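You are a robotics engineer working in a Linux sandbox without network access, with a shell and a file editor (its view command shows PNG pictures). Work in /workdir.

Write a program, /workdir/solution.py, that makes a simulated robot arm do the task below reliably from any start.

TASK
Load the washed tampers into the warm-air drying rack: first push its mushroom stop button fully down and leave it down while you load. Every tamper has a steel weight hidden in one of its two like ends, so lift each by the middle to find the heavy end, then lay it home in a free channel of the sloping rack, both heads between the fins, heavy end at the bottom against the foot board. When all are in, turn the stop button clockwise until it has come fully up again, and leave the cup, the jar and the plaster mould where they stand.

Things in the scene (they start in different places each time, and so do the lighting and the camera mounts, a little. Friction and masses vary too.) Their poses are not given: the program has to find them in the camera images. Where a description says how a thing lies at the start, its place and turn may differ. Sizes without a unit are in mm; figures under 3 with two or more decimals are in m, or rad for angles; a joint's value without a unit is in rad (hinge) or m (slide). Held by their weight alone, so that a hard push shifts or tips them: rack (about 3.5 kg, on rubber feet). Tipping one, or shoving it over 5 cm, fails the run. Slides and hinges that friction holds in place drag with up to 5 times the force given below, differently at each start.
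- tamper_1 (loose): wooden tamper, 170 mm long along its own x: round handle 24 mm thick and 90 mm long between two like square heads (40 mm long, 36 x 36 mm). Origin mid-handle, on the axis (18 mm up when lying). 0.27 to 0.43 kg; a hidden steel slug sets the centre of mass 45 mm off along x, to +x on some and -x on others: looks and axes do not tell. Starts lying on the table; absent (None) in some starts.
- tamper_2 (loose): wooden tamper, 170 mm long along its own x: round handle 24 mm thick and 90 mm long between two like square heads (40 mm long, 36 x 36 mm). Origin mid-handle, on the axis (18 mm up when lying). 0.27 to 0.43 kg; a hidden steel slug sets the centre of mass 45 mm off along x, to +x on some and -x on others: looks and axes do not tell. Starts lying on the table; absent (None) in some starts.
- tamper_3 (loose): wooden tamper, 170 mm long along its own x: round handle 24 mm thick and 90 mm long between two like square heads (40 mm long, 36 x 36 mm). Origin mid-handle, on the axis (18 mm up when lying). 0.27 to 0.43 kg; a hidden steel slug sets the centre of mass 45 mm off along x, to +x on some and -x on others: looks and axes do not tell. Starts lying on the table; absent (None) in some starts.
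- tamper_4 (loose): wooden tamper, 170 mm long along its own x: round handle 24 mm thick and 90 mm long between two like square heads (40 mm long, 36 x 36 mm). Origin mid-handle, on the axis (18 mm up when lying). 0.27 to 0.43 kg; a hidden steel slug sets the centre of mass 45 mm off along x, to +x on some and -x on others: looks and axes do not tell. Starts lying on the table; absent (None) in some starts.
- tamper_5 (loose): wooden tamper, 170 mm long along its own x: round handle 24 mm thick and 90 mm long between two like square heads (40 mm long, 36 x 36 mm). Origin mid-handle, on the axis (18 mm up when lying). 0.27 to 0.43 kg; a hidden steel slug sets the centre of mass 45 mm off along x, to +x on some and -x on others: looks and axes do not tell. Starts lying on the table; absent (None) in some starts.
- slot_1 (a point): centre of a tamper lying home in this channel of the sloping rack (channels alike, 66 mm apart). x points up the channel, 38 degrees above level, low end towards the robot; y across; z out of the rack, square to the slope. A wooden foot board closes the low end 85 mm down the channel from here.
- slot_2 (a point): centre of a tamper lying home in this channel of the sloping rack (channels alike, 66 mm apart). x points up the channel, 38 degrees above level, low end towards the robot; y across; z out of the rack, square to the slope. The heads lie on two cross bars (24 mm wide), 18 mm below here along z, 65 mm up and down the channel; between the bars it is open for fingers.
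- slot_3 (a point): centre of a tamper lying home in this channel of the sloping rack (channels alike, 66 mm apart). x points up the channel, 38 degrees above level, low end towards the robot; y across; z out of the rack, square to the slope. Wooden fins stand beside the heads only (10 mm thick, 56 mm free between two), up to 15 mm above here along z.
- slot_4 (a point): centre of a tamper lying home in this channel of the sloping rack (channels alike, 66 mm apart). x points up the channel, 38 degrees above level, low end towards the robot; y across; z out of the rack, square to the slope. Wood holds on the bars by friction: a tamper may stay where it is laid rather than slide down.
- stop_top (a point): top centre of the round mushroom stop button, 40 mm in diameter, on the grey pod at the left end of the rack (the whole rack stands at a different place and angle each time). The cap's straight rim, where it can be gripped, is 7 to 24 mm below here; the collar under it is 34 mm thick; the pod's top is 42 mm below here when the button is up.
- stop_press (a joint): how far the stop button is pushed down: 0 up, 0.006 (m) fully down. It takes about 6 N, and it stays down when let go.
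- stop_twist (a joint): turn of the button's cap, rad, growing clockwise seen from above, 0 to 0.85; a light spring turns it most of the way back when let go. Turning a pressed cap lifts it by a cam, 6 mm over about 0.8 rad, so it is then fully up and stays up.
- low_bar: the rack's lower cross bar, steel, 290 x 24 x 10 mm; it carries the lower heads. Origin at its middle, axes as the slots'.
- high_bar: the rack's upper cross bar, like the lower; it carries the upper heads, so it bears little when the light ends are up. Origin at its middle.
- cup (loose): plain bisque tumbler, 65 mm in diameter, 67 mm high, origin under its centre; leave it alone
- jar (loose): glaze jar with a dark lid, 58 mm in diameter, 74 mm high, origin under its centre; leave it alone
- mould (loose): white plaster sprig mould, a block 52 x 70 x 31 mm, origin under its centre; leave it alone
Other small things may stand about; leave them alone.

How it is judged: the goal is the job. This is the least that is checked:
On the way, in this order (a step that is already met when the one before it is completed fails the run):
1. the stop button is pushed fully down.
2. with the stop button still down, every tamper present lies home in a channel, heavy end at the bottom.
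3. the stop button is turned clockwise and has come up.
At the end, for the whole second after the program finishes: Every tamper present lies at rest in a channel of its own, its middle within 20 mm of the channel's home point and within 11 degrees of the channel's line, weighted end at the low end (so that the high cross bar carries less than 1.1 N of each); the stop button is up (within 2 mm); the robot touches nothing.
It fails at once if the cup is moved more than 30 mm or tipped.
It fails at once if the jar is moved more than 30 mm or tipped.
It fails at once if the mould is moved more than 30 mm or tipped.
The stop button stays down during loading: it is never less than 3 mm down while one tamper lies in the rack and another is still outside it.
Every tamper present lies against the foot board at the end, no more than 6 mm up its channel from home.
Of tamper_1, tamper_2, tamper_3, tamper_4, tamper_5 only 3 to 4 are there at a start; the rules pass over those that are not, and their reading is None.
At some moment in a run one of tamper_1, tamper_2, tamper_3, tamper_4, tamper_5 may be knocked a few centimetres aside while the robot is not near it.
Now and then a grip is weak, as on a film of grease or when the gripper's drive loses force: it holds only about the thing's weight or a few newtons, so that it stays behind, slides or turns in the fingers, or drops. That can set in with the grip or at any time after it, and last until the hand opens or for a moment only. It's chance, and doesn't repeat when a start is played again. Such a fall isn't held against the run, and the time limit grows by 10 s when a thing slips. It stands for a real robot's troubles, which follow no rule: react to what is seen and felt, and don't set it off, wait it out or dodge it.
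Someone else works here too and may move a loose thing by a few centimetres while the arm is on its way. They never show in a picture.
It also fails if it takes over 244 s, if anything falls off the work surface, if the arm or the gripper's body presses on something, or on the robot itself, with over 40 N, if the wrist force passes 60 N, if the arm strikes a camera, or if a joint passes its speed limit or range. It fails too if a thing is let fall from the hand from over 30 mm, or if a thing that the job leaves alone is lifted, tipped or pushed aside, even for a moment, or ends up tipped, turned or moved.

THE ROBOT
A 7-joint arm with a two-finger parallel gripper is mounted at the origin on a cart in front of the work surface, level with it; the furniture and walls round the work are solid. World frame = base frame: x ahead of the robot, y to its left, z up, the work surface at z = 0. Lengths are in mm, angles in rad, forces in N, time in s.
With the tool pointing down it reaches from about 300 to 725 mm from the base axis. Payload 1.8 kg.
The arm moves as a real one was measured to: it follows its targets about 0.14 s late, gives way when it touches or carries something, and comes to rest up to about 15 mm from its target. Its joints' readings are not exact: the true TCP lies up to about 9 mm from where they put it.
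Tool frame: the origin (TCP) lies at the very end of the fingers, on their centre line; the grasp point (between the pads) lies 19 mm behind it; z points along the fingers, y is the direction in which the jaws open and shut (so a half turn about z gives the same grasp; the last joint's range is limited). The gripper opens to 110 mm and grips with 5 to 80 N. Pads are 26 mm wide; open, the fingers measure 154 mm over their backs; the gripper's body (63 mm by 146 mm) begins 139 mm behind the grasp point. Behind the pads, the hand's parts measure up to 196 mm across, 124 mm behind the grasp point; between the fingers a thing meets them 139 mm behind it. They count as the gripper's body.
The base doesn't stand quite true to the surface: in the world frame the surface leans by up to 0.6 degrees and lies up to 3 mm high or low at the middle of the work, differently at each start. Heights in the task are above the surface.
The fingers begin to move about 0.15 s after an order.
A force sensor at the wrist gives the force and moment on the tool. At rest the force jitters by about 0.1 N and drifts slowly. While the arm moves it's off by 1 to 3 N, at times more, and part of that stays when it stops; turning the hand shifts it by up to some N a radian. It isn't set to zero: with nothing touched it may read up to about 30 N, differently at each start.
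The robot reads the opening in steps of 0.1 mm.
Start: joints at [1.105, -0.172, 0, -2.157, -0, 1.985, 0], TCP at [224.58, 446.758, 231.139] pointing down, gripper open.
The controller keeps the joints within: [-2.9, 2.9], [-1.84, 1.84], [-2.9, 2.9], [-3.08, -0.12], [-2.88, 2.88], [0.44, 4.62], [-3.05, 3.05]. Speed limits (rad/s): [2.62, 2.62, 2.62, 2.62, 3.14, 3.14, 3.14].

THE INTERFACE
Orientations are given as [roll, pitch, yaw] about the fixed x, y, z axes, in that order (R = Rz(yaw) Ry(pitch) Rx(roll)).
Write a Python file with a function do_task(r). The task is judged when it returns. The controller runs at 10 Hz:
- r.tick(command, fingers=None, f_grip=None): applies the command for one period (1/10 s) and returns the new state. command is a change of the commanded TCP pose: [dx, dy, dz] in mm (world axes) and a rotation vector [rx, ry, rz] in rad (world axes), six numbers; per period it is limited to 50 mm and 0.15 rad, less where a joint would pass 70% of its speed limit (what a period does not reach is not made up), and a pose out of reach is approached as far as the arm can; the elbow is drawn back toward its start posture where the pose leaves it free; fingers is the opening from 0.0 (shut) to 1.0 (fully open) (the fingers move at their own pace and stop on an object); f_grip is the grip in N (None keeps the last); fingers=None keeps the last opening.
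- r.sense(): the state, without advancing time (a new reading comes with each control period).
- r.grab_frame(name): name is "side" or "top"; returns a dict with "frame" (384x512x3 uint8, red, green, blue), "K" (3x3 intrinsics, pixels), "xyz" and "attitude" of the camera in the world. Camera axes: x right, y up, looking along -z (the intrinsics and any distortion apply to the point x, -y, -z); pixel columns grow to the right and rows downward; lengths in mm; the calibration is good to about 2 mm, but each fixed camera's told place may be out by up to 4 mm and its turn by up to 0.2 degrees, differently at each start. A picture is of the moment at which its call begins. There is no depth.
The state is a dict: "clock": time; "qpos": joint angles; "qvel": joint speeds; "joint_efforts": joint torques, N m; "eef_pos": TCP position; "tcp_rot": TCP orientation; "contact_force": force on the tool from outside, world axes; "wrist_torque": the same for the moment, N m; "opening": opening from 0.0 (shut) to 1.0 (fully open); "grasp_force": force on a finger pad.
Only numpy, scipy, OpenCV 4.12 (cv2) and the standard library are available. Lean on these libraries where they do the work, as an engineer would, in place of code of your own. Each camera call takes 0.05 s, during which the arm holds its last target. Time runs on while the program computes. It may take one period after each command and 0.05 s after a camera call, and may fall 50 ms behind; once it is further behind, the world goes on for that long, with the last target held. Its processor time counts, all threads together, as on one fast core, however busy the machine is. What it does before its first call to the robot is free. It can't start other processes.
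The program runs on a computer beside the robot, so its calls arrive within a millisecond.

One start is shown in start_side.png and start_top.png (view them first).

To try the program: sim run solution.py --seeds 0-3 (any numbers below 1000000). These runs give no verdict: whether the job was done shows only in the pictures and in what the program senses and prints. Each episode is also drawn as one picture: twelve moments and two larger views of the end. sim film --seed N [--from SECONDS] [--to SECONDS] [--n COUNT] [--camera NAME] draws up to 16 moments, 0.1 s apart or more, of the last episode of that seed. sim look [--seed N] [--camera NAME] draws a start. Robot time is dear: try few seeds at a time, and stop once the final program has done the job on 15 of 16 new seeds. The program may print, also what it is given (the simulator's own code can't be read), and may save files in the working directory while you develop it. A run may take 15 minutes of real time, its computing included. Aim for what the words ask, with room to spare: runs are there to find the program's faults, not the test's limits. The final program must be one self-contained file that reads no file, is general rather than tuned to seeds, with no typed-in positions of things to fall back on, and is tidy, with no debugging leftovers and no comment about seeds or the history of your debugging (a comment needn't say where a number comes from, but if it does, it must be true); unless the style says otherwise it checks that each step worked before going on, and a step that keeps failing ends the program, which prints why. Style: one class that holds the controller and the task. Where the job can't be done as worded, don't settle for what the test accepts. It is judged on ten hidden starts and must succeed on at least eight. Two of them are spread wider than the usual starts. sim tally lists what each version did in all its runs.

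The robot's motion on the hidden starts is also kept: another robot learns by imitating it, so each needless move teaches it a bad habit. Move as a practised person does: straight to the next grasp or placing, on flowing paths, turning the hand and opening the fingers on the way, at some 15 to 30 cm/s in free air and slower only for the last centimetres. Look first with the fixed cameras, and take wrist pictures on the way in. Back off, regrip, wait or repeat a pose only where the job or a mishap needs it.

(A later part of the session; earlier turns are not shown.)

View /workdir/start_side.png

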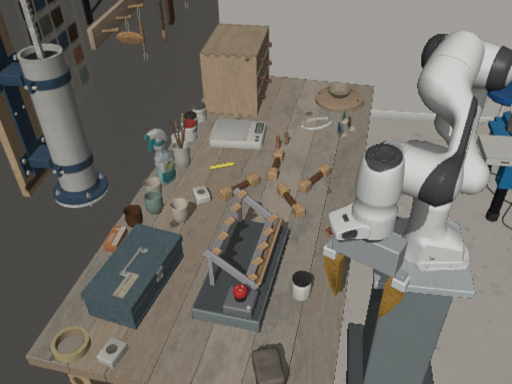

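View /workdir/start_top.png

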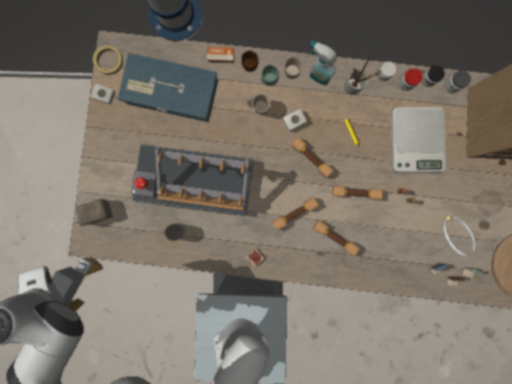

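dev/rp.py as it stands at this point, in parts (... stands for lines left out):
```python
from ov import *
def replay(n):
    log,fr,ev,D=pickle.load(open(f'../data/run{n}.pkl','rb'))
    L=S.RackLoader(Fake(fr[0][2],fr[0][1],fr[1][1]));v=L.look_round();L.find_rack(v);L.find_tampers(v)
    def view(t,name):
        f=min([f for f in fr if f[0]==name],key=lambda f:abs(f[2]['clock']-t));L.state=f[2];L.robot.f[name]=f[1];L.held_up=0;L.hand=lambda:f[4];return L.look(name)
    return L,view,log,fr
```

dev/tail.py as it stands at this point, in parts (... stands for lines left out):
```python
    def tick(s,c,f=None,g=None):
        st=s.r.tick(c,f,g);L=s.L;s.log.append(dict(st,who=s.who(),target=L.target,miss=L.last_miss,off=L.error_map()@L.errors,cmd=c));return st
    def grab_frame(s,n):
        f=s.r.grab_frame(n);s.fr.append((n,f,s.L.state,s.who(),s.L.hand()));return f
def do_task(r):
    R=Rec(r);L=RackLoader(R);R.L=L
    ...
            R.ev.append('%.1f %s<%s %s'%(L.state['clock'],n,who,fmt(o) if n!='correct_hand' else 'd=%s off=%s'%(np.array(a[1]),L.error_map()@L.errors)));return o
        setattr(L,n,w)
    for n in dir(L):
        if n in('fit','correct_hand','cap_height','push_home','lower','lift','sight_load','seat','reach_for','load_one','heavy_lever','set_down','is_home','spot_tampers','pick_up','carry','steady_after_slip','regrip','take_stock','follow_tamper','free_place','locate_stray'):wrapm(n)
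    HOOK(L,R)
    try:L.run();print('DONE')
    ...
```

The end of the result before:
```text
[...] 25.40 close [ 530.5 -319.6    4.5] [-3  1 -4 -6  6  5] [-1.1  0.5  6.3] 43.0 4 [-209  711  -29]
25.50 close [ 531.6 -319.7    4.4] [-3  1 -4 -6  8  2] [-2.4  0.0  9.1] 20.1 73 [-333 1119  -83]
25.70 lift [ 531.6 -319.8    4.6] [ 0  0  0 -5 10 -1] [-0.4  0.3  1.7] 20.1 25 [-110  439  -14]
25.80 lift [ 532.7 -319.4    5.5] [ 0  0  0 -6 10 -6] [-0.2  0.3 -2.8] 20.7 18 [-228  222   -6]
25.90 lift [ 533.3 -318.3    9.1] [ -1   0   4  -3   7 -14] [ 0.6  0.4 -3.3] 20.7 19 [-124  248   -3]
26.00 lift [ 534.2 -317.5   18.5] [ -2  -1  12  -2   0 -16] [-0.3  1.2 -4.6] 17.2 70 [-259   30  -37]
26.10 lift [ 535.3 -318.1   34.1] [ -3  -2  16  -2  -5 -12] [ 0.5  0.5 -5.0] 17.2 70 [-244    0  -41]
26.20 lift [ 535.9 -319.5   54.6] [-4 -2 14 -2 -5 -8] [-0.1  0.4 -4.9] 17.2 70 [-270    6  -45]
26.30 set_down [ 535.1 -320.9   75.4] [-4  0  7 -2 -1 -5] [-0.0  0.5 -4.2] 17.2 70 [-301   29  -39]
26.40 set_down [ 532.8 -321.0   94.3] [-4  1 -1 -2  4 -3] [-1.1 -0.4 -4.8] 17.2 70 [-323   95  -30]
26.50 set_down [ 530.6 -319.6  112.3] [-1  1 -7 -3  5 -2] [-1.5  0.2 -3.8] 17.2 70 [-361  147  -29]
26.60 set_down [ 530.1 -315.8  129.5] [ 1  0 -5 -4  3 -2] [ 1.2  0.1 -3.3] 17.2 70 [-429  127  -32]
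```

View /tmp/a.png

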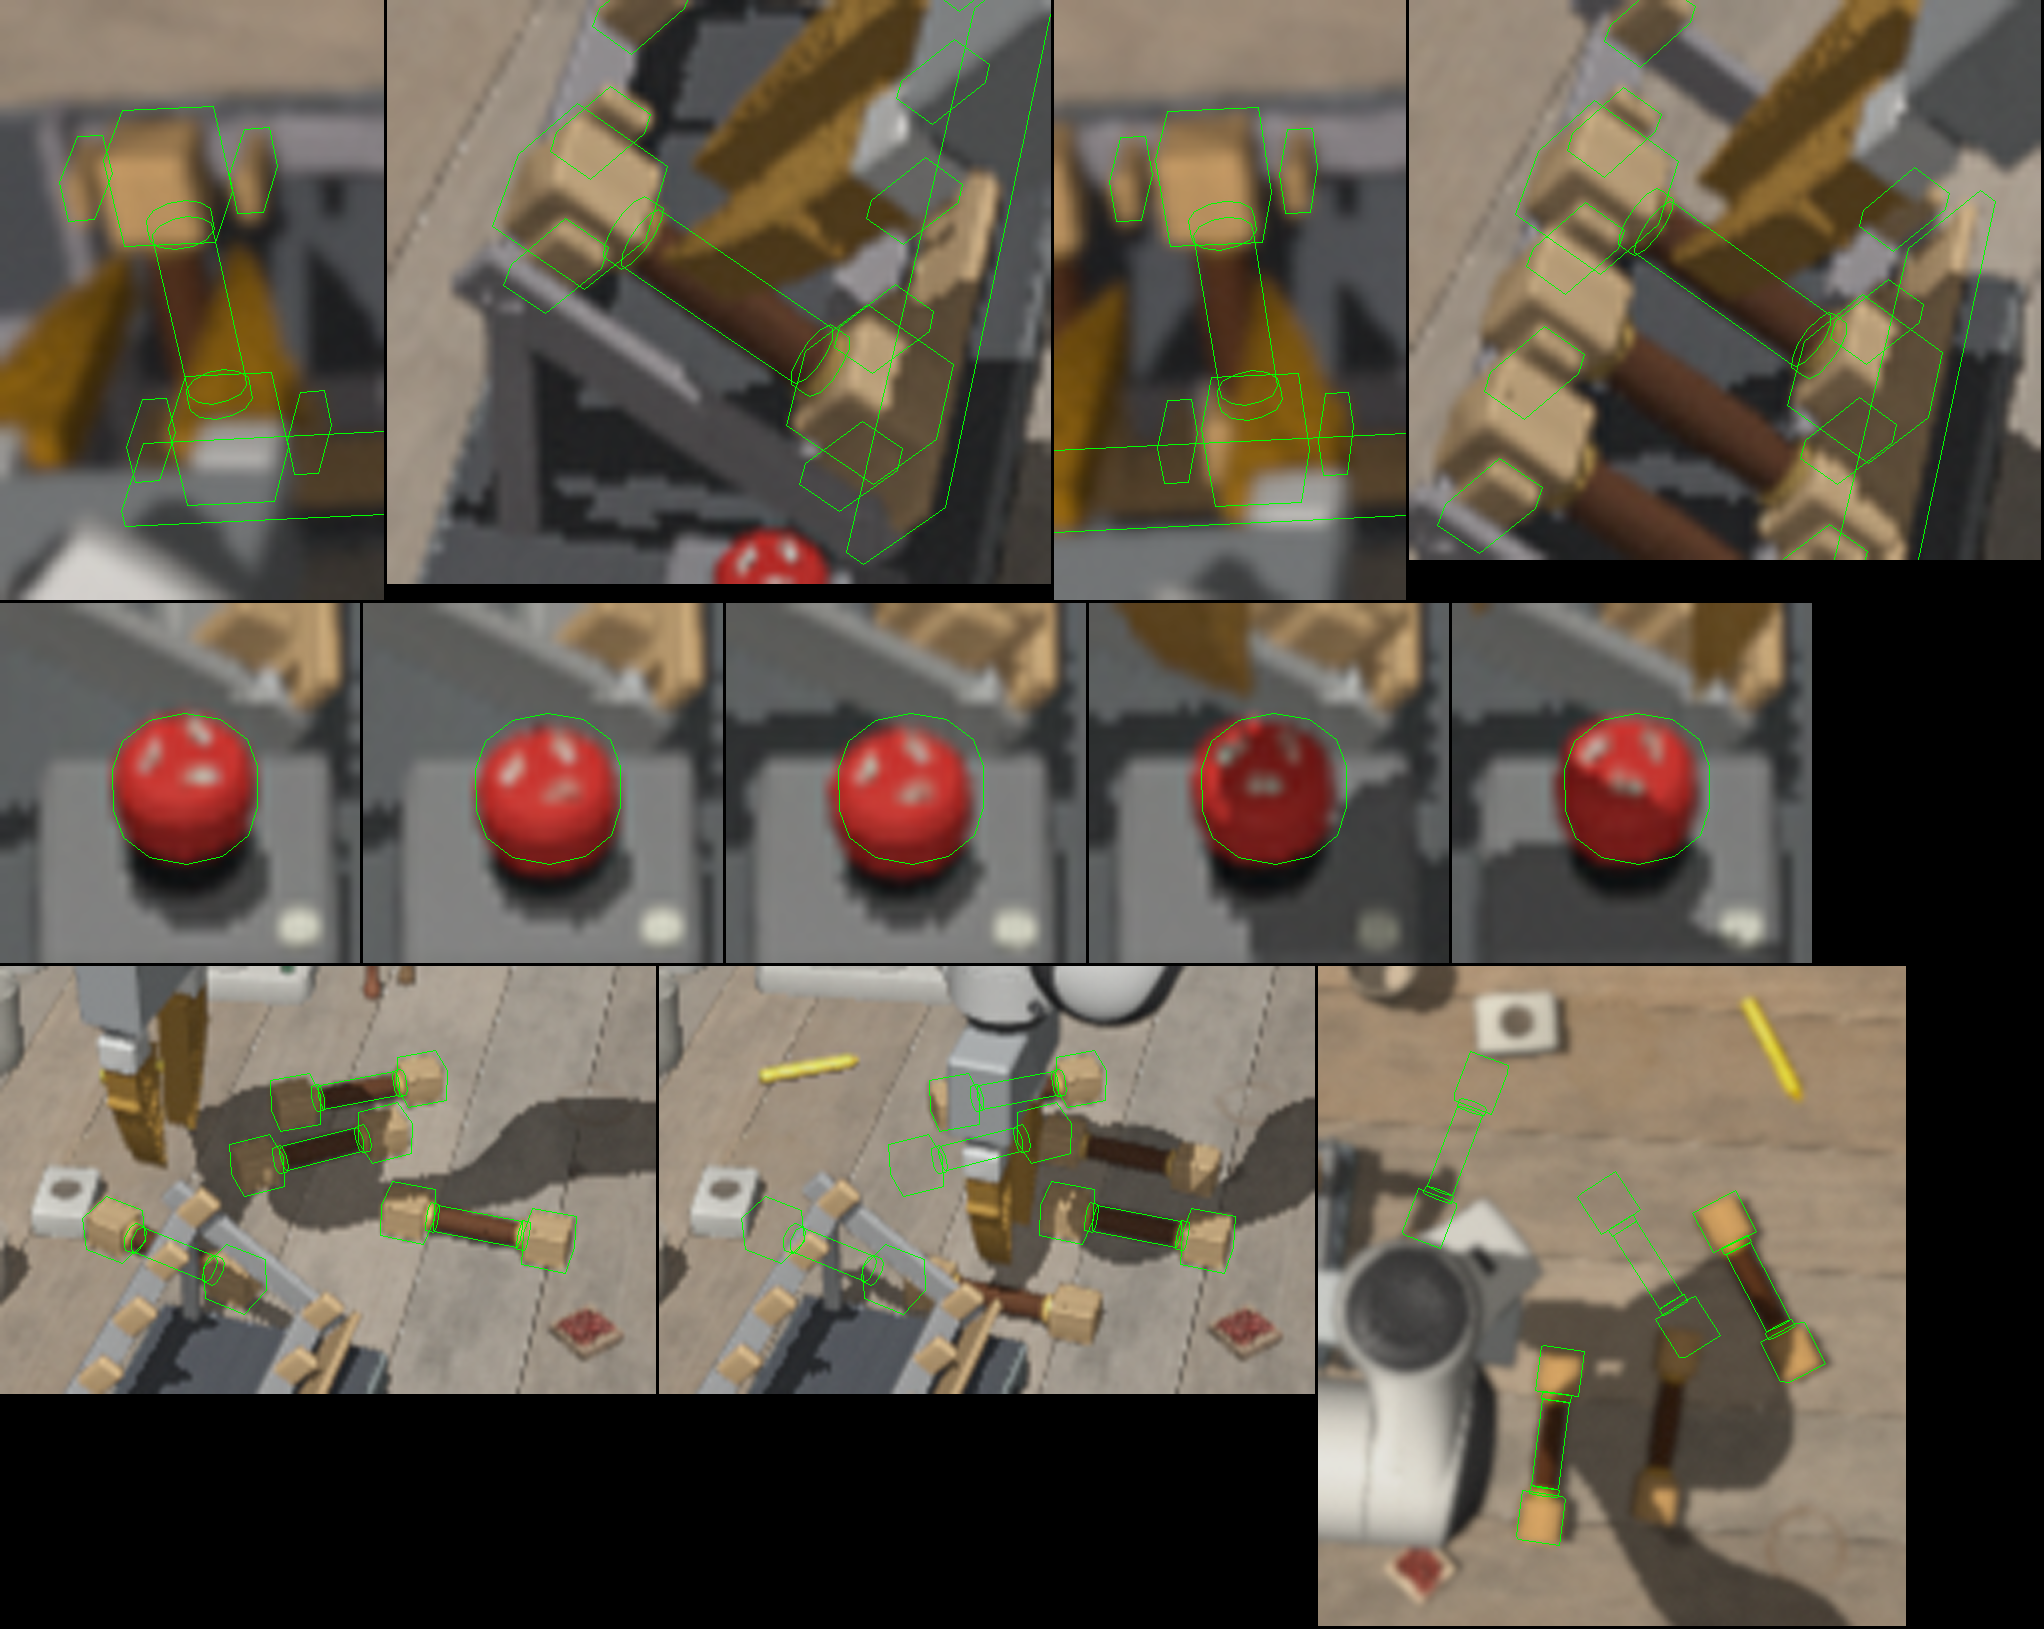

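```bash
cd /workdir/dev; cat > mom.py <<'E'
from rp import *
import itertools
A=[];Y=[];ids=[]
for n in(1,2,3,4):
    log=pickle.load(open(f'../data/run{n}.pkl','rb'))[0]
    T=np.array([l['clock'] for l in log]);R=Rot.from_euler('xyz',[l['tcp_rot'] for l in log]).as_matrix();P=np.array([l['eef_pos'] for l in log])
    V=[]
    for l,r in zip(log,R):
        o,a=S.joint_frames(l['qpos']);V.append(l['qvel']@np.cross(a,l['eef_pos']-200*r[:,2]-o))
    V=np.array(V);acc=np.gradient(V,T,axis=0)/9810;back=np.diff(V,axis=0,prepend=V[:1])/np.diff(T,prepend=0)[:,None]/9810
    rows=[];ys=[]
    for k,l in enumerate(log):
        if l['who'] in('reach_for','lower','approach_button') and l['grasp_force']<.5 and l['opening']>.3:
            z=R[k][:,2];rows.append(np.c_[np.cross(S.UP,z),np.cross(S.UP,R[k][:,0]),np.cross(S.UP,R[k][:,1]),np.cross(acc[k],z),np.cross(back[k],z),R[k],np.eye(3)]);ys.append(l['wrist_torque']*1e3)
    a=np.vstack(rows);y=np.concatenate(ys)
    for c in([0,11-3,9,10],[0,1,2,8,9,10],[0,1,2,3,8,9,10],[0,1,2,4,8,9,10],list(range(11))):
        x=np.linalg.lstsq(a[:,c],y,rcond=None)[0];print(n,x.round(),(y-a[:,c]@x).reshape(-1,3).std(0).round())
L,view,log,fr=replay(1)
for t,nm in((9.4,'top'),(30,'top'),(9.5,'side'),(43,'side')):
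    v=view(t,nm);o=np.mean(L.homes,0)*(1,1,0);out=[]
    for d in((0,0,0),(0,30,0),(0,0,35),(.1,-25,-25),(-.1,25,-33),(0,-40,10)):
        g=np.r_[L.rack_yaw,o[:2]]+d;t0=time.process_time()
        for it in range(4):
            c,_=L.fit([v],lambda _,c:S.placed(S.RACK,S.turn(S.UP*(g+c)[0]),(*(g+c)[1:],0)),(.05,10,10),lambda v:v.arm);g=g+c
            if np.abs(c*(150,1,1)).max()<3:break
        out.append(((g-np.r_[L.rack_yaw,o[:2]])*(150,1,1)).round(1).tolist()+[it,round(time.process_time()-t0,2)])
    print(t,nm,out)
E
export OMP_NUM_THREADS=1 OPENBLAS_NUM_THREADS=1; python3 mom.py
```

```text
1 [2265.  -14.    1.  -57.] [103.  56.  31.]
1 [2291.  100.   91.  -24. -112.  -57.] [76. 51. 31.]
1 [2309.   77.   69. 2703.  -25.  -84.  -62.] [23. 20. 16.]
1 [2306.   79.   74. 2296.  -26.  -86.  -61.] [37. 28. 16.]
1 [2290.   12.  113. 2562.  126.  -55.  -54.   56.  -36.  -73.    2.] [17. 19. 11.]
2 [1668.  147.  -65.   -3.] [49. 74.  8.]
2 [ 891. -105.  188.  -21.   47.   -3.] [47. 49.  8.]
2 [1812.   -5.  159. 2598.  -12.  -54.   -3.] [14. 26.  8.]
2 [1622.  -32.  170. 2148.  -18.  -26.   -3.] [21. 32.  8.]
2 [1809. -108.   46. 2300.  311.  108. -101. -143.   -7.  -54. -145.] [14. 25.  7.]
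3 [2295.   -5.  -49.   -1.] [97. 55. 37.]
3 [2365.   51.   59.   -8. -120.   -1.] [84. 54. 37.]
3 [2337.   32.   52. 2751.  -16.  -99.   -7.] [19. 20. 12.]
3 [2329.   33.   51. 2338.  -16.  -97.   -7.] [33. 28. 16.]
3 [2336.   23.   42. 2403.  332.   11.   -6.   13.  -21.  -98.    4.] [18. 19. 11.]
4 [2254.   -3.  127.  -42.] [97. 52. 36.]
4 [2357.   47.   70.  -10.   59.  -42.] [78. 45. 36.]
4 [2333.   41.   68. 2757.  -13.   70.  -45.] [20. 20. 19.]
4 [2336.   42.   69. 2368.  -12.   70.  -45.] [33. 27. 21.]
4 [2329.  -47.  103. 2436.  268.  -33.  -78.   42.  -26.   75.   -1.] [18. 19. 15.]
9.4 top [[0.7, -0.2, -0.5, 0, 0.06], [0.8, -0.2, -0.5, 1, 0.13], [0.7, -0.3, -0.5, 1, 0.13], [26.9, -8.8, -12.8, 1, 0.08], [0.7, -0.3, -0.6, 2, 0.1], [0.7, -0.4, -0.5, 1, 0.08]]
30 top [[-0.2, 2.0, 0.2, 0, 0.03], [-0.2, 1.8, 0.3, 1, 0.07], [-0.3, 1.8, 0.2, 2, 0.12], [-0.0, 2.2, 0.3, 3, 0.2], [-0.1, 2.0, 0.2, 2, 0.12], [0.1, 2.3, 0.2, 2, 0.13]]
9.5 side [[-0.4, -0.8, 3.0, 1, 0.06], [-0.7, -1.0, 2.9, 2, 0.13], [-0.6, -0.9, 2.9, 1, 0.07], [-0.6, -0.9, 2.8, 3, 0.23], [-0.5, -0.9, 3.0, 2, 0.12], [-0.7, -1.0, 2.8, 2, 0.14]]
43 side [[-0.7, 0.6, 5.9, 1, 0.05], [-0.6, 0.8, 6.2, 2, 0.15], [-0.5, 1.0, 6.2, 1, 0.09], [3.9, 5.8, 8.4, 3, 0.23], [-0.1, 1.2, 6.5, 2, 0.12], [-6.2, -5.9, 3.8, 3, 0.18]]
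```

```bash
cd /workdir; cat > dev/ed.py <<'E'
class Ed:
    def __init__(s,p='/workdir/solution.py'): s.p=p;s.s=open(p).read()
    def rep(s,a,b):
        assert s.s.count(a)==1,(s.s.count(a),a)
        s.s=s.s.replace(a,b)
    def between(s,a,b,new):
        assert s.s.count(a)==1,(s.s.count(a),a)
        i=s.s.index(a);j=s.s.index(b,i) if b else len(s.s);s.s=s.s[:i]+new+s.s[j:]
    def save(s): open(s.p,'w').write(s.s)
E
cd dev; python3 - <<'E'
from ed import Ed
e=Ed();rep=e.rep;between=e.between
rep("((0, 12.3, 4.3), (35, 12.4, 22.5), (116, 12.4, 45))","((0, 12.3, 1.5), (38.5, 12.4, 22.5), (119, 12.4, 45))")
rep("RELEASE_OPENING = 42.0","RELEASE_OPENING = 45.0")
rep("LAG = 0.15\n","LAGS = (0.14, 0.13, 0.16, 0.14, 0.14, 0.14)\n")
rep("ACCELERATION = 650.0","ACCELERATION = 520.0")
rep("HAND_MOMENT = 2260.0        # N mm that the hand's own weight adds per rad of tilt","HAND_MOMENT = 2320.0        # N mm that the hand's own weight adds per rad of tilt\nHAND_INERTIA = 0.275        # N mm per mm/s^2 of sideways acceleration")
rep("BUTTON_TRAVEL = 6.0\n","BUTTON_TRAVEL = 6.0\nHOVER = (42.0, 66.0)        # up the channel and out of the rack, where the held tamper is looked at\n")
rep('''        due = [np.interp(self.state["clock"] - LAG, times, column) for column in np.transpose(poses)]''','''        due = [np.interp(self.state["clock"] - lag, times, column) for lag, column in zip(LAGS, np.transpose(poses))]''')
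rep('''        feedback = 0.3 * miss + 0.4 * (miss - self.last_miss)
        self.last_miss = miss
        if yielding is not None:
            feedback[3:] = 0
            for direction in yielding:
                feedback[:3] -= direction * (direction @ feedback[:3])
''','''        feedback = 0.27 * miss + 0.25 * (miss - self.last_miss)
        self.last_miss = miss
        for direction in yielding:
            feedback[:3] -= direction * (direction @ feedback[:3])
''')
rep("grip=None, yielding=None):","grip=None, yielding=()):")
rep("along them, and in turning, nothing is made up.","along them nothing is made up.")
rep('''            now = max(min(now + ACCELERATION * PERIOD, allowed.min(), speed, max(easy, 2 * CREEP)), 10.0)
            done = min(done + now * (PERIOD + min(self.held_up, CAMERA_TIME)), along[-1])
''','''            now = max(min(now + ACCELERATION * PERIOD, allowed.min(), speed, max(easy, 2 * CREEP)), 10.0)
            if true_along is not None:
                now = min(now, np.interp(abs(self.last_miss[:3] @ true_along), (3.5, 8), (speed, CREEP / 2)))
            done = min(done + now * PERIOD, along[-1])
''')
rep('''speed=SPEED, **orders):
        """Follow a smooth curve guided by the poses, yielding the distance left after each period."""''','''speed=SPEED, true_along=None, **orders):
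        """Follow a smooth curve guided by the poses, yielding the distance left after each period.

        The hand slows down while it is off its line in the direction true_along."""''')
rep('''        rise = max(least_rise, 150 - self.target[2])
        drop = max(least_drop, 150 - goal[2])
''','''        cruise = min(160, 40 + 2 * apart(self.target, goal))
        rise = max(least_rise, cruise - self.target[2])
        drop = max(least_drop, cruise - goal[2])
''')
rep('''    def joint_travel(self, change):
        """The most that any joint must turn for a small change of pose."""
        origins, axes = joint_frames(self.state["qpos"])
        jacobian = np.c_[np.cross(axes, self.state["eef_pos"] - origins), axes].T
        return np.abs(np.linalg.lstsq(jacobian, change, rcond=None)[0][:6]).max()
''','''    def joint_travel(self, change):
        """The most that any of the arm's joints must turn for a small change of pose."""
        return np.abs(np.linalg.lstsq(self.jacobian(), change, rcond=None)[0][:6]).max()
''')
between("    def error_map(","    def correct_hand",'''    def jacobian(self):
        origins, axes = joint_frames(self.state["qpos"])
        return np.c_[np.cross(axes, self.state["eef_pos"] - origins), axes].T

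    def error_map(self):
        """How the filter's errors move the TCP in the present posture."""
        return np.c_[self.jacobian()[:3, :6], np.eye(3)]

    def hand(self, later=0.0):
        """The hand's true pose at the last reading, or a moment later."""
        drift = self.jacobian() @ self.state["qvel"] * later
        rotation = turn(drift[3:]) @ Rotation.from_euler("xyz", self.state["tcp_rot"]).as_matrix()
        return make_pose(self.state["eef_pos"] + drift[:3] + self.error_map() @ self.errors, rotation, self.target[5])

''')
rep("        self.held_up += CAMERA_TIME\n","")
rep("hand=self.hand(), opening=self.opening())\n","hand=self.hand(self.since_reading), opening=self.opening())\n        self.since_reading += CAMERA_TIME\n")
e.s=e.s.replace("self.held_up","self.since_reading")
rep('''    return [("base", box((-101, 98), (-155, 245), (5, 40))), *frame, POD''','''    posts = [("steel", box((62, 76), (y - 4, y + 4), (40, 165))) for y in (-142, 142)]
    return [("base", box((-101, 98), (-155, 245), (5, 40))), *posts, *frame, POD''')
between("        def shape_at(_, change):\n            yaw, x, y = guess + change","    def home_spot",'''        fits = []
        for view in views:
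            for _ in range(2):
                self.learn_colours(view, on_table(RACK, guess), dict(RACK), view.arm)
                guess = self.fit_rack(view, guess)[0]
            fits.append(guess)
        self.set_rack(np.mean(fits, axis=0))
        for view, result in zip(views, fits):
            self.camera_shift[view.name] = np.r_[(self.rack - result)[:2], 0]
            view.position = view.position + self.camera_shift[view.name]

    def fit_rack(self, view, guess):
        """The rack's (x, y, yaw) near a guess, and how well its parts then match."""
        shape = RACK + [solid for channel in self.loaded
                        for solid in tamper_shape(np.array([0, CHANNELS[channel], SLOT_HEIGHT, 0, SLOPE]))]
        change, shares = self.fit([view], lambda _, change: on_table(shape, guess + change), (10, 10, 0.05),
                                  lambda view: view.arm)
        return guess + change, min(shares.get(view.name, {}).get(part, 1) for part in ("base", "steel", "wood"))

    def set_rack(self, rack):
        self.rack, self.rack_yaw = rack, rack[2]
        origin, rotation = np.r_[rack[:2], 0], turn(UP * rack[2])
        self.rack_shape = on_table(RACK, rack)
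        self.button = origin + rotation @ BUTTON
        self.slot_axes = rotation @ turn([0, -SLOPE, 0])
        self.homes = [origin + rotation @ (0, across, SLOT_HEIGHT) for across in CHANNELS]

    def follow_rack(self, top):
        """Follow the rack in a top picture, since it may be shifted at any time; returns by how much it was."""
        def distance(one, other):
            return np.linalg.norm((one - other) * (1, 1, 120))

        rack, match = self.fit_rack(top, self.rack)
        if distance(rack, self.rack) < 2 and match > 0.6:
            return 0.0
        results = []
        for shift in ((0, 0), (22, 22), (-22, 22), (22, -22), (-22, -22)):
            rack = self.rack + (*shift, 0) if results else rack
            for _ in range(3):
                before, (rack, match) = rack, self.fit_rack(top, rack)
                if distance(rack, before) < 2:
                    break
            results.append((match, *rack))
            if match > 0.72:
                break
        match, *rack = max(results)
        moved = distance(np.array(rack), self.rack)
        if match < 0.55 or moved < 2:
            return 0.0
        old_shape = self.rack_and_load()
        self.set_rack(np.array(rack))
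        for name, view in self.cameras.items():
            pixels = [project(view, np.vstack([corners for part, corners in shape if part == "wood"]))
                      for shape in (old_shape, self.rack_shape)]
            warp, _ = cv2.estimateAffine2D(*np.float32(pixels))
            region = silhouette(view, old_shape + self.rack_and_load(), 4)
            self.backdrop[name][region] = cv2.warpAffine(self.backdrop[name], warp, (512, 384))[region]
        return moved

''')
rep("guesses.append((wood - 2 * grey, yaw, *origin[:2]))","guesses.append((wood - 2 * grey, *origin[:2], yaw))")
rep('''def tamper_shape(spot):''','''def on_table(shape, place):
    return placed(shape, turn(UP * place[2]), (place[0], place[1], 0))


def tamper_shape(spot):''')
rep("        self.backdrop = {}\n","        self.backdrop = {}\n        self.cameras = {}\n")
rep('''view.image), view.image)
        return view''','''view.image), view.image)
        self.cameras[view.name] = view
        return view''')
rep("self.rack_shape = self.homes =","self.rack = self.rack_shape = self.homes =")
between("    def look_on_the_way(","    def learn_colours",'''    def look_on_the_way(self, moves, within):
        """Finish a move, taking both pictures once it is within a distance of its end.

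        Returns them, and by how much the rack turned out to be shifted."""
        views, moved = [], 0.0
        for left in chain(moves, (0, 0)):
            if left < within and not views:
                views.append(self.look("top"))
                moved = self.follow_rack(views[0])
            elif len(views) == 1:
                views.append(self.look("side"))
        return views, moved

''')
rep("(heads[..., 2].min(0) - handle[..., 2].max(0)) / 0.3,","(heads[..., 2].min(0) - handle[..., 2].min(0)) / 0.5,")
rep('''        covered = [spot for spot in self.lying
                   if self.share_in_sight(top, spot) < 0.8 and all(apart(spot, other) > 50 for other in seen)]
''','''        covered = [spot for spot in self.lying if all(apart(spot, other) > 50 for other in seen)
                   and (self.share_in_sight(top, spot) < 0.3 or self.refine_tamper([top], spot)[1])]
''')
rep("            self.lying = [spot for spot in self.lying if self.share_in_sight(views[0], spot) < 0.8]\n","")
rep('''            tamper = tamper_shape(home + np.r_[self.slot_axes @ change[:3], change[3], 0])''','''            tamper = tamper_shape(home + np.r_[self.slot_axes[:, :2] @ change[:2], change[2], 0])''')
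rep("(7, 7, 5, 0.08)","(7, 7, 0.08)")
rep("change[0] < 4 and abs(change[1]) < 14 and abs(change[2]) < 6","abs(change[0]) < 4 and abs(change[1]) < 14")
between("    def approach_button(","    def push_home",'''    def approach_button(self, height, yaw, end_speed, **orders):
        """Travel to a height above the button, checking the places of rack and fingers on the way."""
        for _ in range(TRIES):
            goal = np.r_[self.button + height * UP, 0, 0, yaw]
            moves = self.travel(self.route(goal, least_rise=10, least_drop=80), end_speed, **orders)
            views, moved = self.look_on_the_way(moves, 75)
            self.sight_fingers(views[1])
            if moved < 5:
                return

    def press_button(self):
        for _ in range(TRIES):
            self.approach_button(30, azimuth(self.button), 2.5 * CREEP, opening=0, grip=40)
            top = np.r_[self.button, self.target[3:]]
            self.move([shifted(top, 9 * UP)], end_speed=CREEP, speed=2.5 * CREEP)
            rest = self.resting_force()
            while self.target[2] > top[2] - 25:
                self.step(shifted(self.target, -UP * CREEP * PERIOD))
                if self.state["contact_force"][2] - rest[2] > (4 if self.hand()[2] < top[2] + 8 else 8):
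                    break
            pressed = abs(self.hand()[2] - top[2]) < 12 and self.push_home(rest)
            self.ease_off()
            if pressed:
                return
            if self.rise_from_button() < 1.5 - BUTTON_TRAVEL:
                return
        raise RuntimeError("the stop button would not go down")

    def rise_from_button(self):
        """Leave the button upwards; returns the height of its cap, from where it stands when up."""
        views, _ = self.look_on_the_way(self.travel([shifted(self.target, 85 * UP)]), 20)
        return self.cap_height(views[1]) - self.cap_up

''')
between("    def release_button(","    # ------------------------------------------------------------ picking up",'''    def release_button(self):
        for _ in range(TRIES):
            yaws = [yaw for yaw in self.rack_yaw + TWIST / 2 + np.pi / 2 * np.arange(-2, 3)
                    if -WRIST_RANGE < azimuth(self.button) - yaw < WRIST_RANGE - TWIST]
            yaw = min(yaws, key=lambda yaw: abs(yaw - self.target[5]))
            self.approach_button(22, yaw, 2.5 * CREEP, opening=66)
            at_stop = False
            if self.lower(np.r_[self.button - (BUTTON_TRAVEL + 22) * UP, 0, 0, yaw]):
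                self.close(30)
                at_stop = self.opening() > 30 and self.twist()
                self.wait(3, opening=66)
            if self.rise_from_button() > (-3.5 if at_stop else -1.2):
                return
        raise RuntimeError("the stop button would not come up")

    def twist(self):
        """Turn the gripped cap clockwise, rising with it; whether its end stop was felt."""
        self.ease_off()
        start, rest = self.hand()[5], self.state["wrist_torque"][2]
        turned = self.target + (0, 0, BUTTON_TRAVEL, 0, 0, -TWIST)
        for _ in self.travel([turned], speed=0.7 * SPEED, yielding=[UP]):
            if start - self.hand()[5] > 0.8 and self.state["wrist_torque"][2] - rest > 0.5:
                return True
        self.wait(2, yielding=[UP])
        return self.state["wrist_torque"][2] - rest > 0.4

''')
rep("BUTTON_TRAVEL = 6.0\n","BUTTON_TRAVEL = 6.0\nTWIST = 1.0                 # a little past the cap's end stop\n")
between("    def lower(","    def holding",'''    def lower(self, goal):
        """Bring the open fingers down round a thing; False if they land on something early."""
        rest, (_, jaws, inward) = self.resting_force(), attitude(goal).T
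        self.empty_moments = [self.wrist_reading()]
        for _ in chain(self.travel([shifted(goal, -9 * inward)], CREEP, 2.5 * CREEP, jaws),
                       self.travel([goal], 0, CREEP, jaws)):
            left = (goal - self.hand())[:3] @ inward
            if (rest - self.state["contact_force"]) @ inward > (7 if left > 8 else 4):
                self.ease_off()
                return left < 8
            self.empty_moments.append(self.wrist_reading())
        return True

    def close(self, grip):
        self.wait(1, opening=0, grip=grip)
        for _ in range(6):
            self.wait(1, yielding=np.eye(3))
            if self.state["grasp_force"] > 0.8 * grip:
                break
        self.snug_opening = self.opening()

    def wrist_reading(self):
        """Time, moment at the wrist, the tool's axis and the speed of the hand's bulk."""
        motion, axis = self.jacobian() @ self.state["qvel"], attitude(self.hand())[:, 2]
        return self.state["clock"], 1000 * self.state["wrist_torque"], axis, motion[:3] - 200 * np.cross(motion[3:], axis)

''')
between("        moments = []\n        for _ in self.travel([shifted(self.target, aside","            axes = axes @ turn(UP * np.pi)",'''        readings = []
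        for _ in self.travel([shifted(self.target, aside + rise * UP) for rise in (8, 80)], 4 * CREEP, 4 * CREEP):
            if self.hand()[2] > start[2] + 4:
                readings.append(self.wrist_reading())
        while len(readings) < 5:
            self.step(shifted(self.target, 10 * UP))
            readings.append(self.wrist_reading())
        if self.heavy_lever(spot, start, readings) > 0:
''')
between("    def heavy_lever","    def pick_up",'''    def heavy_lever(self, spot, gripped_at, readings):
        """How far the centre of mass lies from a tamper's middle, along the spot's yaw."""
        level = turn(UP * spot[3])
        moment = steady_moment(readings, TAMPER_WEIGHT) - steady_moment(self.empty_moments[-7:], 0)
        return moment @ level[:, 1] / TAMPER_WEIGHT - (spot[:3] - gripped_at[:3]) @ level[:, 0]

''')
rep('''def azimuth(place):''','''def steady_moment(readings, weight):
    """The moment in a run of wrist readings, less what comes of the hand's tilt and acceleration."""
    times, moments, axes, speeds = map(np.array, zip(*readings))
    accelerations = np.gradient(speeds, times, axis=0)
    loads = (HAND_MOMENT + SENSOR_ARM * weight) * UP + (HAND_INERTIA + SENSOR_ARM * weight / 9810) * accelerations
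    return np.mean((moments - np.cross(loads, axes))[1:-1], axis=0)


def azimuth(place):''')
rep("        self.close(GRIP_FORCE)\n        self.look_round()\n","        self.close(GRIP_FORCE)\n        self.look_round()\n")
rep('''                view = self.look("side")
                if not checks:
                    self.sight_fingers(view)
                seen = self.follow_tamper(view, spot)''','''                screened = np.mean(silhouette(self.cameras["side"], self.rack_and_load())[
                    silhouette(self.cameras["side"], tamper_shape(spot))]) > 0.2
                view = self.look("top" if screened and checks else "side")
                if not checks:
                    self.sight_fingers(view)
                seen = self.follow_tamper(view, spot)''')
between("        seen, there = self.refine_tamper([view], spot)\n        if there and apart","        for other in sorted(self.spot_tampers",'''        seen, there = self.refine_tamper([view], spot)
        if there and apart(seen, spot) > 11:
            seen, there = self.refine_tamper([view], seen)
        in_sight = self.share_in_sight(view, seen)
        if there and (in_sight > 0.6 or (in_sight > 0.3 and apart(seen, spot) > 14)):
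            return seen
        if in_sight < (0.6 if there else 0.4):
            return spot
''')
between("    def carry(","    # ------------------------------------------------------------ mishaps",'''    def carry(self, channel, hold):
        """Bring the tamper over its channel; the hold as seen there, or None if it cannot be laid."""
        def moves():
            route = self.route(self.laying_pose(channel, hold, *HOVER), placed(TAMPER, hold.axes, hold.centre))
            for left in self.travel(route, 2 * CREEP):
                if self.slipping():
                    return
                yield left

        views, moved = self.look_on_the_way(moves(), 28)
        if self.slipping():
            return self.line_up(channel, hold)
        seen = self.sight_load(views, hold)
        if seen is None or (moved < 8 and seen.axes[:, 0] @ hold.axes[:, 0] > np.cos(0.15)):
            return seen
        return self.line_up(channel, seen)

    def line_up(self, channel, hold):
        """After a slip or a bump over the rack, see how things stand and line the tamper up again."""
        if not self.over_rack(self.target, -20):
            return None
        self.ease_off()
        if self.holding():
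            self.move([shifted(self.target, UP * np.clip(self.homes[channel][2] + 75 - self.target[2], 1, 70))])
        for _ in range(TRIES):
            if not self.holding():
                return None
            self.snug_opening = self.opening()
            hold = self.sight_load(self.look_on_the_way((), 1)[0], hold)
            if hold is None or not self.can_lay(channel, hold):
                return None
            hover = self.laying_pose(channel, hold, *HOVER)
            if np.linalg.norm(pose_change(self.target, hover) * (1, 1, 0.3, 100, 100, 100)) < 15:
                return hold
            self.move(self.route(hover, placed(TAMPER, hold.axes, hold.centre), 5, 10))
        return None

    def seat(self, channel, hold):
        """Lower the tamper on to the bars and push it against the foot board; False if it does not get there.

        The arm can be very stiff square to the slope, so that way goes by sight and not by force."""
        up_channel, across, out = self.slot_axes.T
        home, self.snug_opening = self.laying_pose(channel, hold), self.opening()
        rest = self.resting_force()
        way_in = [self.laying_pose(channel, hold, *place) for place in ((28, 42), (5, 8))]
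        for _ in self.travel(way_in, CREEP, 2.2 * CREEP, across):
            if abs(self.opening() - self.snug_opening) > 0.8 or np.linalg.norm(self.state["contact_force"] - rest) > 8:
                return False
        rest, trace = self.resting_force(), []
        for _ in range(15):
            force = self.state["contact_force"] - rest
            along, _, above = (self.hand() - home)[:3] @ self.slot_axes
            aim_along, _, aim_above = (self.target - home)[:3] @ self.slot_axes
            trace.append(along)
            stalled = len(trace) > 2 and trace[-3] - along < 0.6 and along - aim_along > 7
            on_board = (stalled and along < 3.5) or force @ up_channel > 6 or along < -6
            on_bars = above < 4.5 or force @ out > 5
            if (on_bars and on_board) or np.linalg.norm(force) > 15 or not self.holding():
                break
            push = -3 * (not on_board) * up_channel - np.clip(aim_above - 2, 0, 3) * out
            yielding = [direction for direction, near in ((up_channel, along < 2), (out, above < 2.5)) if near]
            self.step(shifted(self.target, push), yielding=yielding)
        return self.holding() and along < 8 and above < 9

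    def withdraw(self):
        """Let go in a channel and draw the fingers out; returns pictures taken on the way."""
        self.ease_off()
        self.wait(2, opening=RELEASE_OPENING)
        for uphill in (0, 8, 16):
            clear = shifted(self.target, -34 * attitude(self.target)[:, 2] + uphill * self.slot_axes[:, 0])
            if in_reach(clear):
                break
        self.move([clear], end_speed=3 * CREEP, speed=3 * CREEP)
        views, _ = self.look_on_the_way(self.travel([shifted(clear, 55 * UP)], 4 * CREEP), 32)
        return [self.remember(view) for view in views]

''')
rep("        room = tree.query(places + lengthwise)[0].min(0)\n","        room = np.minimum(tree.query(places + lengthwise)[0].min(0),\n                          cKDTree(scatter(self.rack_shape, 20)[:, :2]).query(places)[0] - 50)\n")
rep('''swinging it flat about its lower end."""''','''swinging it flat about its lower end.

        Returns whether it is still in the hand on arriving."""''')
rep("            if not self.holding():\n                return\n        rest, grip","            if not self.holding():\n                return False\n        rest, grip")
rep("        self.open_and_rise(52)\n","        self.open_and_rise(52)\n        self.lying.append(np.r_[flat[:2] + (length - 85) * heavy[:2], self.axis_level, yaw, 0])\n        return True\n")
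between("    def take_stock(","    # ------------------------------------------------------------ the job",'''    def take_stock(self):
        """After a mishap, look until every tamper is accounted for; returns one that is in the rack anyhow."""
        over_table = self.homes[-1] + turn(UP * self.rack_yaw) @ (-40, -260, 0)
        viewpoints = [np.r_[place[:2], 250, 0, 0, self.target[5] / 2] for place in (self.homes[1], over_table)]
        if self.over_rack(self.target, 40):
            viewpoints.reverse()
        for viewpoint in viewpoints * 2:
            self.move(self.route(viewpoint, least_drop=0), opening=52)
            views = self.look_round()
            self.follow_rack(views[0])
            self.survey(views[0])
            if len(self.lying) + len(self.loaded) >= self.count:
                return None
            stray = None if self.over_rack(viewpoint) else self.locate_stray(views)
            if stray is not None:
                return stray
        raise RuntimeError("a tamper is nowhere to be seen")

''')
between("    def lay(","    def run(",'''    def lay(self, channel, hold):
        """Take a lifted tamper to its channel; whether it is seen to lie home there."""
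        upright = abs(hold.axes[2, 0]) > 0.8
        seen = None if self.slipping() or upright else self.carry(channel, hold)
        for _ in range(TRIES):
            if seen is None:
                break
            if self.seat(channel, seen):
                views = self.withdraw()
                home = self.is_home(views, channel)
                self.survey(views[0])
                return home
            seen = self.line_up(channel, seen)
        return False

''')
rep('''            stray = self.take_stock()
''','''            if not (hold and self.in_hand and self.holding() and self.set_down(hold)):
                stray = self.take_stock()
'''.replace("self.in_hand and ",""))
rep('''        return self.opening() > 8
''','''        return self.opening() > 8 and self.state["grasp_force"] > 0.5
''')
e.save()
E
sed -i "s/'steady_after_slip',/'line_up','follow_rack','twist','rise_from_button',/" tail.py
sed -i 's/L.held_up=0;L.hand=lambda:f\[4\]/L.hand=lambda *a:f[4]/' rp.py; sed -i 's/s.L.hand()))/s.L.hand(s.L.since_reading)))/' tail.py
cat > brief.sh <<'E'
for i in "$@"; do echo "== $i"; python3 /workdir/dev/show.py $i | grep -v "fit<\(find\|refine\|cap\|sight_f\|fit_rack\)\|spot_t\|follow_tamper<reach_for \[\|reach_for<\|lower<.* True\|lift<fetch\|lift<pick\|carry<\|pick_up<.*hold\|follow_rack.* 0.00\|cap_h\|seat<lay True\|is_home<lay True\|home<press_button True" | sed 's/{top:{base[^}]*}.*//; s/ body:[0-9.]*//g; s/ finger:[0-9.]*//g'; done
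E
./go.sh 1-4; bash brief.sh 1 2 3 4
```

```text
seed 1: ran (49.52 s, 1.22 s of it while the program computed) {'wrist_N': 21.68, 'joint_speed': 0.7}; upsets: ['tamper_4 knocked at 35.9 s'] DONE
seed 2: ran (53.13 s, 1.02 s of it while the program computed) {'wrist_N': 20.5, 'joint_speed': 0.53}; upsets: ['rack was moved 19 mm at 10.9 s', 'tamper_5 knocked at 47.8 s'] DONE
seed 3: ran (53.75 s, 1.6 s of it while the program computed) {'wrist_N': 26.98, 'joint_speed': 0.53}; upsets: ['tamper_1 was moved 25 mm at 5.3 s', 'tamper_5 knocked at 37.3 s'] DONE
seed 4: ran (52.48 s, 1.07 s of it while the program computed) {'wrist_N': 17.65, 'joint_speed': 0.66} DONE pics/film_31_1.png pics/film_31_2.png pics/film_31_3.png pics/film_31_4.png
4 run

== 1
2.2 correct_hand<sight_fingers d=[-2.2 -2.3] off=[-2.9 -0.4 -0.5]
3.5 correct_hand<push_home d=-1.9971926644596039 off=[-2.8 -1.8 -2.2]
5.8 correct_hand<sight_fingers d=[-2.5 -2.8] off=[-6.2 -0.8 -2.6]
8.1 heavy_lever<lift -51.86
10.3 fit<sight_load ([-1.5 -0.5 -0.6  0.3  0.8  0. ], {top:{head:0.95 handle:0.97} side:{head:0.97 handle:0.93}})
10.3 correct_hand<sight_load d=[-1.5 -0.5 -0.6] off=[-5.4 -2.1 -3.8]
10.3 sight_load<carry hold[ -1.6   0.  -14.7] pitch -1.1
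13.4 fit<is_home ([-1.3 -1.7  0.1], 
16.0 correct_hand<sight_fingers d=[-0.2  0.8] off=[-6.7 -1.1 -2.8]
18.3 heavy_lever<lift -55.16
20.6 fit<sight_load ([-0.6  0.4  0.2 -3.   0.8 -0. ], {top:{head:0.97 handle:0.96} side:{head:0.97 handle:0.97}})
20.6 correct_hand<sight_load d=[-0.6  0.4  0.2] off=[-6.  -1.8 -3.4]
20.6 sight_load<carry hold[ -4.5   0.  -15. ] pitch 1.1
23.7 fit<is_home ([-1.8 -3.8  0. ], 
26.0 correct_hand<sight_fingers d=[0.1 0.5] off=[-6.8 -0.5 -2.5]
28.2 heavy_lever<lift -46.60
30.3 fit<sight_load ([-0.5  0.4  0.  -1.8  0.1  0. ], {top:{head:0.98 handle:0.98} side:{head:0.99 handle:0.94}})
30.3 correct_hand<sight_load d=[-0.5  0.4  0. ] off=[-6.4 -1.3 -3.3]
30.3 sight_load<carry hold[ -0.8   0.  -15.6] pitch -0.4
32.6 fit<is_home ([-2.1 -4.   0. ], 
34.9 correct_hand<sight_fingers d=[0.3 0.2] off=[-7.  -0.7 -2.9]
37.1 heavy_lever<lift -48.68
39.5 fit<sight_load ([-0.5  0.9  0.6 -3.2  0.4 -0. ], {top:{head:0.97 handle:0.92} side:{head:0.95 handle:0.91}})
39.5 correct_hand<sight_load d=[-0.5  0.9  0.6] off=[-6.8 -0.2 -2.8]
39.5 sight_load<carry hold[ -3.6   0.  -14.3] pitch 2.0
42.8 fit<is_home ([-2.2 -6.9  0. ], 
44.6 correct_hand<sight_fingers d=[1.5 2.4] off=[-4.9 -1.6 -1.9]
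47.0 twist<release_button True
48.2 rise_from_button<release_button -1.77
== 2
2.2 correct_hand<sight_fingers d=[ 3.6 -0.9] off=[ 1.4  2.8 -1.4]
3.4 correct_hand<push_home d=-4.087846993849254 off=[ 2.  0. -5.]
5.8 correct_hand<sight_fingers d=[ 1.5 -2.6] off=[ 0.8  2.3 -5.8]
7.9 heavy_lever<lift 42.91
10.1 fit<sight_load ([-1.2 -0.7  2.   0.6 -4.4 -0. ], {top:{head:0.93 handle:0.88} side:{head:0.99 handle:0.97}})
10.1 correct_hand<sight_load d=[-1.2 -0.7  2. ] off=[ 0.6  1.2 -4.3]
10.1 sight_load<carry hold[  0.5   0.  -14.9] pitch 1.0
12.5 seat<lay False
13.2 follow_rack<look_on_the_way 18.91
13.2 fit<sight_load ([ 0.   0.4  0.6  0.3 -0.5  0. ], {top:{head:0.88 handle:0.88} side:{head:1.00 handle:1.00}})
13.2 correct_hand<sight_load d=[0.  0.4 0.6] off=[ 0.5  1.5 -3.9]
13.2 sight_load<line_up hold[  0.8   0.  -15.4] pitch 0.2
13.2 line_up<lay hold[  0.8   0.  -15.4] pitch 0.2
16.2 fit<is_home ([-0.2 -0.3 -0. ], 
18.8 correct_hand<sight_fingers d=[ 2.4 -1.4] off=[ 0.7  4.  -4.2]
21.0 heavy_lever<lift 44.00
23.2 fit<sight_load ([-1.6 -0.9  0.9 -1.  -2.4  0. ], {top:{head:0.90 handle:0.95} side:{head:1.00 handle:0.97}})
23.2 correct_hand<sight_load d=[-1.6 -0.9  0.9] off=[-0.3  1.4 -4.1]
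23.2 sight_load<carry hold[ -3.7   0.  -13.9] pitch -1.0
25.8 fit<is_home ([-1.5  2.7  0. ], 
28.3 correct_hand<sight_fingers d=[ 2.4 -2.1] off=[ 0.   5.1 -4.5]
30.4 heavy_lever<lift -38.04
32.5 fit<sight_load ([-1.2 -1.1  1.   2.4 -1.   0. ], {top:{head:0.94 handle:0.87} side:{head:0.99 handle:0.92}})
32.5 correct_hand<sight_load d=[-1.2 -1.1  1. ] off=[-1.1  1.4 -4.5]
32.5 sight_load<carry hold[ -1.1   0.  -11.1] pitch -1.2
35.6 fit<is_home ([-2.   4.5 -0. ], 
38.1 correct_hand<sight_fingers d=[ 3.2 -2.9] off=[ 0.3  7.1 -4.8]
40.4 heavy_lever<lift -51.14
42.4 follow_rack<look_on_the_way 3.37
43.0 fit<sight_load ([-0.7 -1.5  0.9  0.4 -0.5  0. ], {top:{head:0.94 handle:0.84} side:{head:0.99 handle:0.89}})
43.0 correct_hand<sight_load d=[-0.7 -1.5  0.9] off=[-1.5  1.7 -5.7]
43.0 sight_load<carry hold[ -3.7   0.  -11.9] pitch -0.5
46.4 fit<is_home ([-0.2  5.2  0. ], 
48.2 correct_hand<sight_fingers d=[1.6 4.6] off=[-0.3  2.4 -2.2]
50.6 twist<release_button True
51.4 follow_rack<look_on_the_way 2.67
51.8 rise_from_button<release_button 4.57
== 3
2.2 correct_hand<sight_fingers d=[-4.1  1.6] off=[-1.3 -3.4  2. ]
3.8 correct_hand<push_home d=-2.8007022566657156 off=[-1.  -5.3 -0.5]
7.0 correct_hand<sight_fingers d=[-2.2 -0.7] off=[-4.6 -4.9 -0.3]
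9.3 heavy_lever<lift -48.59
11.9 fit<sight_load ([-1.6 -1.5 -0.   0.8  1.7 -0. ], {top:{head:0.94 handle:0.92} side:{head:1.00 handle:0.90}})
11.9 correct_hand<sight_load d=[-1.6 -1.5 -0. ] off=[-3.3 -7.  -0.1]
11.9 sight_load<carry hold[ -0.3   0.  -16.3] pitch 0.8
14.8 fit<is_home ([-1.1  0.2  0.1], 
17.6 correct_hand<sight_fingers d=[0.6 0.4] off=[-5.1 -6.5 -0.1]
19.9 heavy_lever<lift -58.95
22.2 fit<sight_load ([-0.7  0.1 -0.1 -0.9 -1.4  0. ], {top:{head:0.97 handle:1.00} side:{head:1.00 handle:0.98}})
22.2 correct_hand<sight_load d=[-0.7  0.1 -0.1] off=[-4.  -6.7 -0.4]
22.2 sight_load<carry hold[ -3.9   0.  -16.5] pitch -0.5
25.1 fit<is_home ([-1.5  3.1  0.1], 
28.1 correct_hand<sight_fingers d=[0.2 0.5] off=[-5.7 -6.1  0. ]
30.3 heavy_lever<lift -59.42
32.7 follow_rack<look_on_the_way 4.33
32.9 fit<sight_load ([-0.3 -0.2 -0.8 -2.8  0.1  0. ], {top:{head:0.97 handle:0.97} side:{head:0.97 handle:0.94}})
32.9 correct_hand<sight_load d=[-0.3 -0.2 -0.8] off=[-4.3 -6.9 -0.9]
32.9 sight_load<carry hold[ -4.5   0.  -14.8] pitch 0.1
35.8 follow_rack<look_on_the_way 2.22
36.0 fit<is_home ([-0.6  2.4  0.1], 
38.8 correct_hand<sight_fingers d=[-0.3  1.2] off=[-5.6 -6.2 -0.3]
41.0 heavy_lever<lift -45.51
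43.3 follow_rack<look_on_the_way 3.56
43.9 fit<sight_load ([-0.4  0.6 -0.3 -1.6  2.9 -0. ], {top:{head:0.98 handle:1.00} side:{head:0.96 handle:1.00}})
43.9 correct_hand<sight_load d=[-0.4  0.6 -0.3] off=[-4.7 -6.5 -0.8]
43.9 sight_load<carry hold[ -2.9   0.  -15.2] pitch 1.1
46.5 fit<is_home ([ 1.9 -0.2  0. ], 
48.3 correct_hand<sight_fingers d=[1.9 0.9] off=[-2.8 -6.4 -1. ]
50.9 twist<release_button True
51.7 follow_rack<look_on_the_way 2.13
52.5 rise_from_button<release_button 4.84
== 4
2.3 correct_hand<sight_fingers d=[-1.8 -3.6] off=[-3.5  0.3 -1.4]
3.5 correct_hand<push_home d=-3.616366644539312 off=[-3.1 -2.3 -4.6]
5.9 correct_hand<sight_fingers d=[ 0.1 -3.1] off=[-5.   0.1 -5.7]
8.0 heavy_lever<lift -36.25
10.3 fit<sight_load ([-1.7 -1.3  0.7  5.1 -1.1 -0. ], {top:{head:0.90 handle:0.94} side:{head:0.88 handle:0.93}})
10.3 correct_hand<sight_load d=[-1.7 -1.3  0.7] off=[-5.  -2.5 -5.3]
10.3 sight_load<carry hold[  2.4   0.  -14.9] pitch 2.0
13.2 fit<is_home ([-0.3 -0.1  0. ], 
15.9 correct_hand<sight_fingers d=[ 1.3 -0.9] off=[-5.6  0.7 -5.3]
18.0 heavy_lever<lift 39.47
21.1 fit<sight_load ([-0.3 -0.9  0.2  0.3 -2.6  0. ], {top:{head:0.89 handle:0.97} side:{finger:1.00 head:0.93 handle:0.94}})
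21.1 correct_hand<sight_load d=[-0.3 -0.9  0.2] off=[-5.3 -2.7 -5.6]
21.1 sight_load<carry hold[ -1.7   0.  -16. ] pitch 1.9
24.2 fit<is_home ([-0.6  5.3  0.1], 
26.7 correct_hand<sight_fingers d=[ 1.6 -0.9] off=[-5.2  1.4 -5.4]
29.0 heavy_lever<lift 54.05
31.3 fit<sight_load ([-0.5 -1.1  0.1  6.4 -3.3  0. ], {top:{head:0.91 handle:0.99} side:{finger:0.99 head:0.85 handle:0.91}})
31.3 correct_hand<sight_load d=[-0.5 -1.1  0.1] off=[-5.6 -2.9 -6.3]
31.3 sight_load<carry hold[  9.2   0.  -16.9] pitch 0.3
34.4 fit<is_home ([-1.   5.2  0. ], 
37.7 correct_hand<sight_fingers d=[ 1.3 -0.8] off=[-4.4  2.2 -5.5]
39.8 heavy_lever<lift 45.06
42.0 follow_rack<look_on_the_way 2.56
42.2 fit<sight_load ([-1.7 -0.3  1.3 -2.3 -1.   0. ], {top:{head:0.86 handle:1.00} side:{head:0.99 handle:0.92}})
42.2 correct_hand<sight_load d=[-1.7 -0.3  1.3] off=[-6.7 -2.4 -5.9]
42.2 sight_load<carry hold[ -4.3   0.  -13.6] pitch -0.6
45.4 fit<is_home ([0.3 5.9 0. ], 
46.9 follow_rack<look_on_the_way 3.25
47.6 correct_hand<sight_fingers d=[2.8 2.9] off=[-5.5 -1.4 -4. ]
50.0 twist<release_button True
51.2 rise_from_button<release_button 3.58
```

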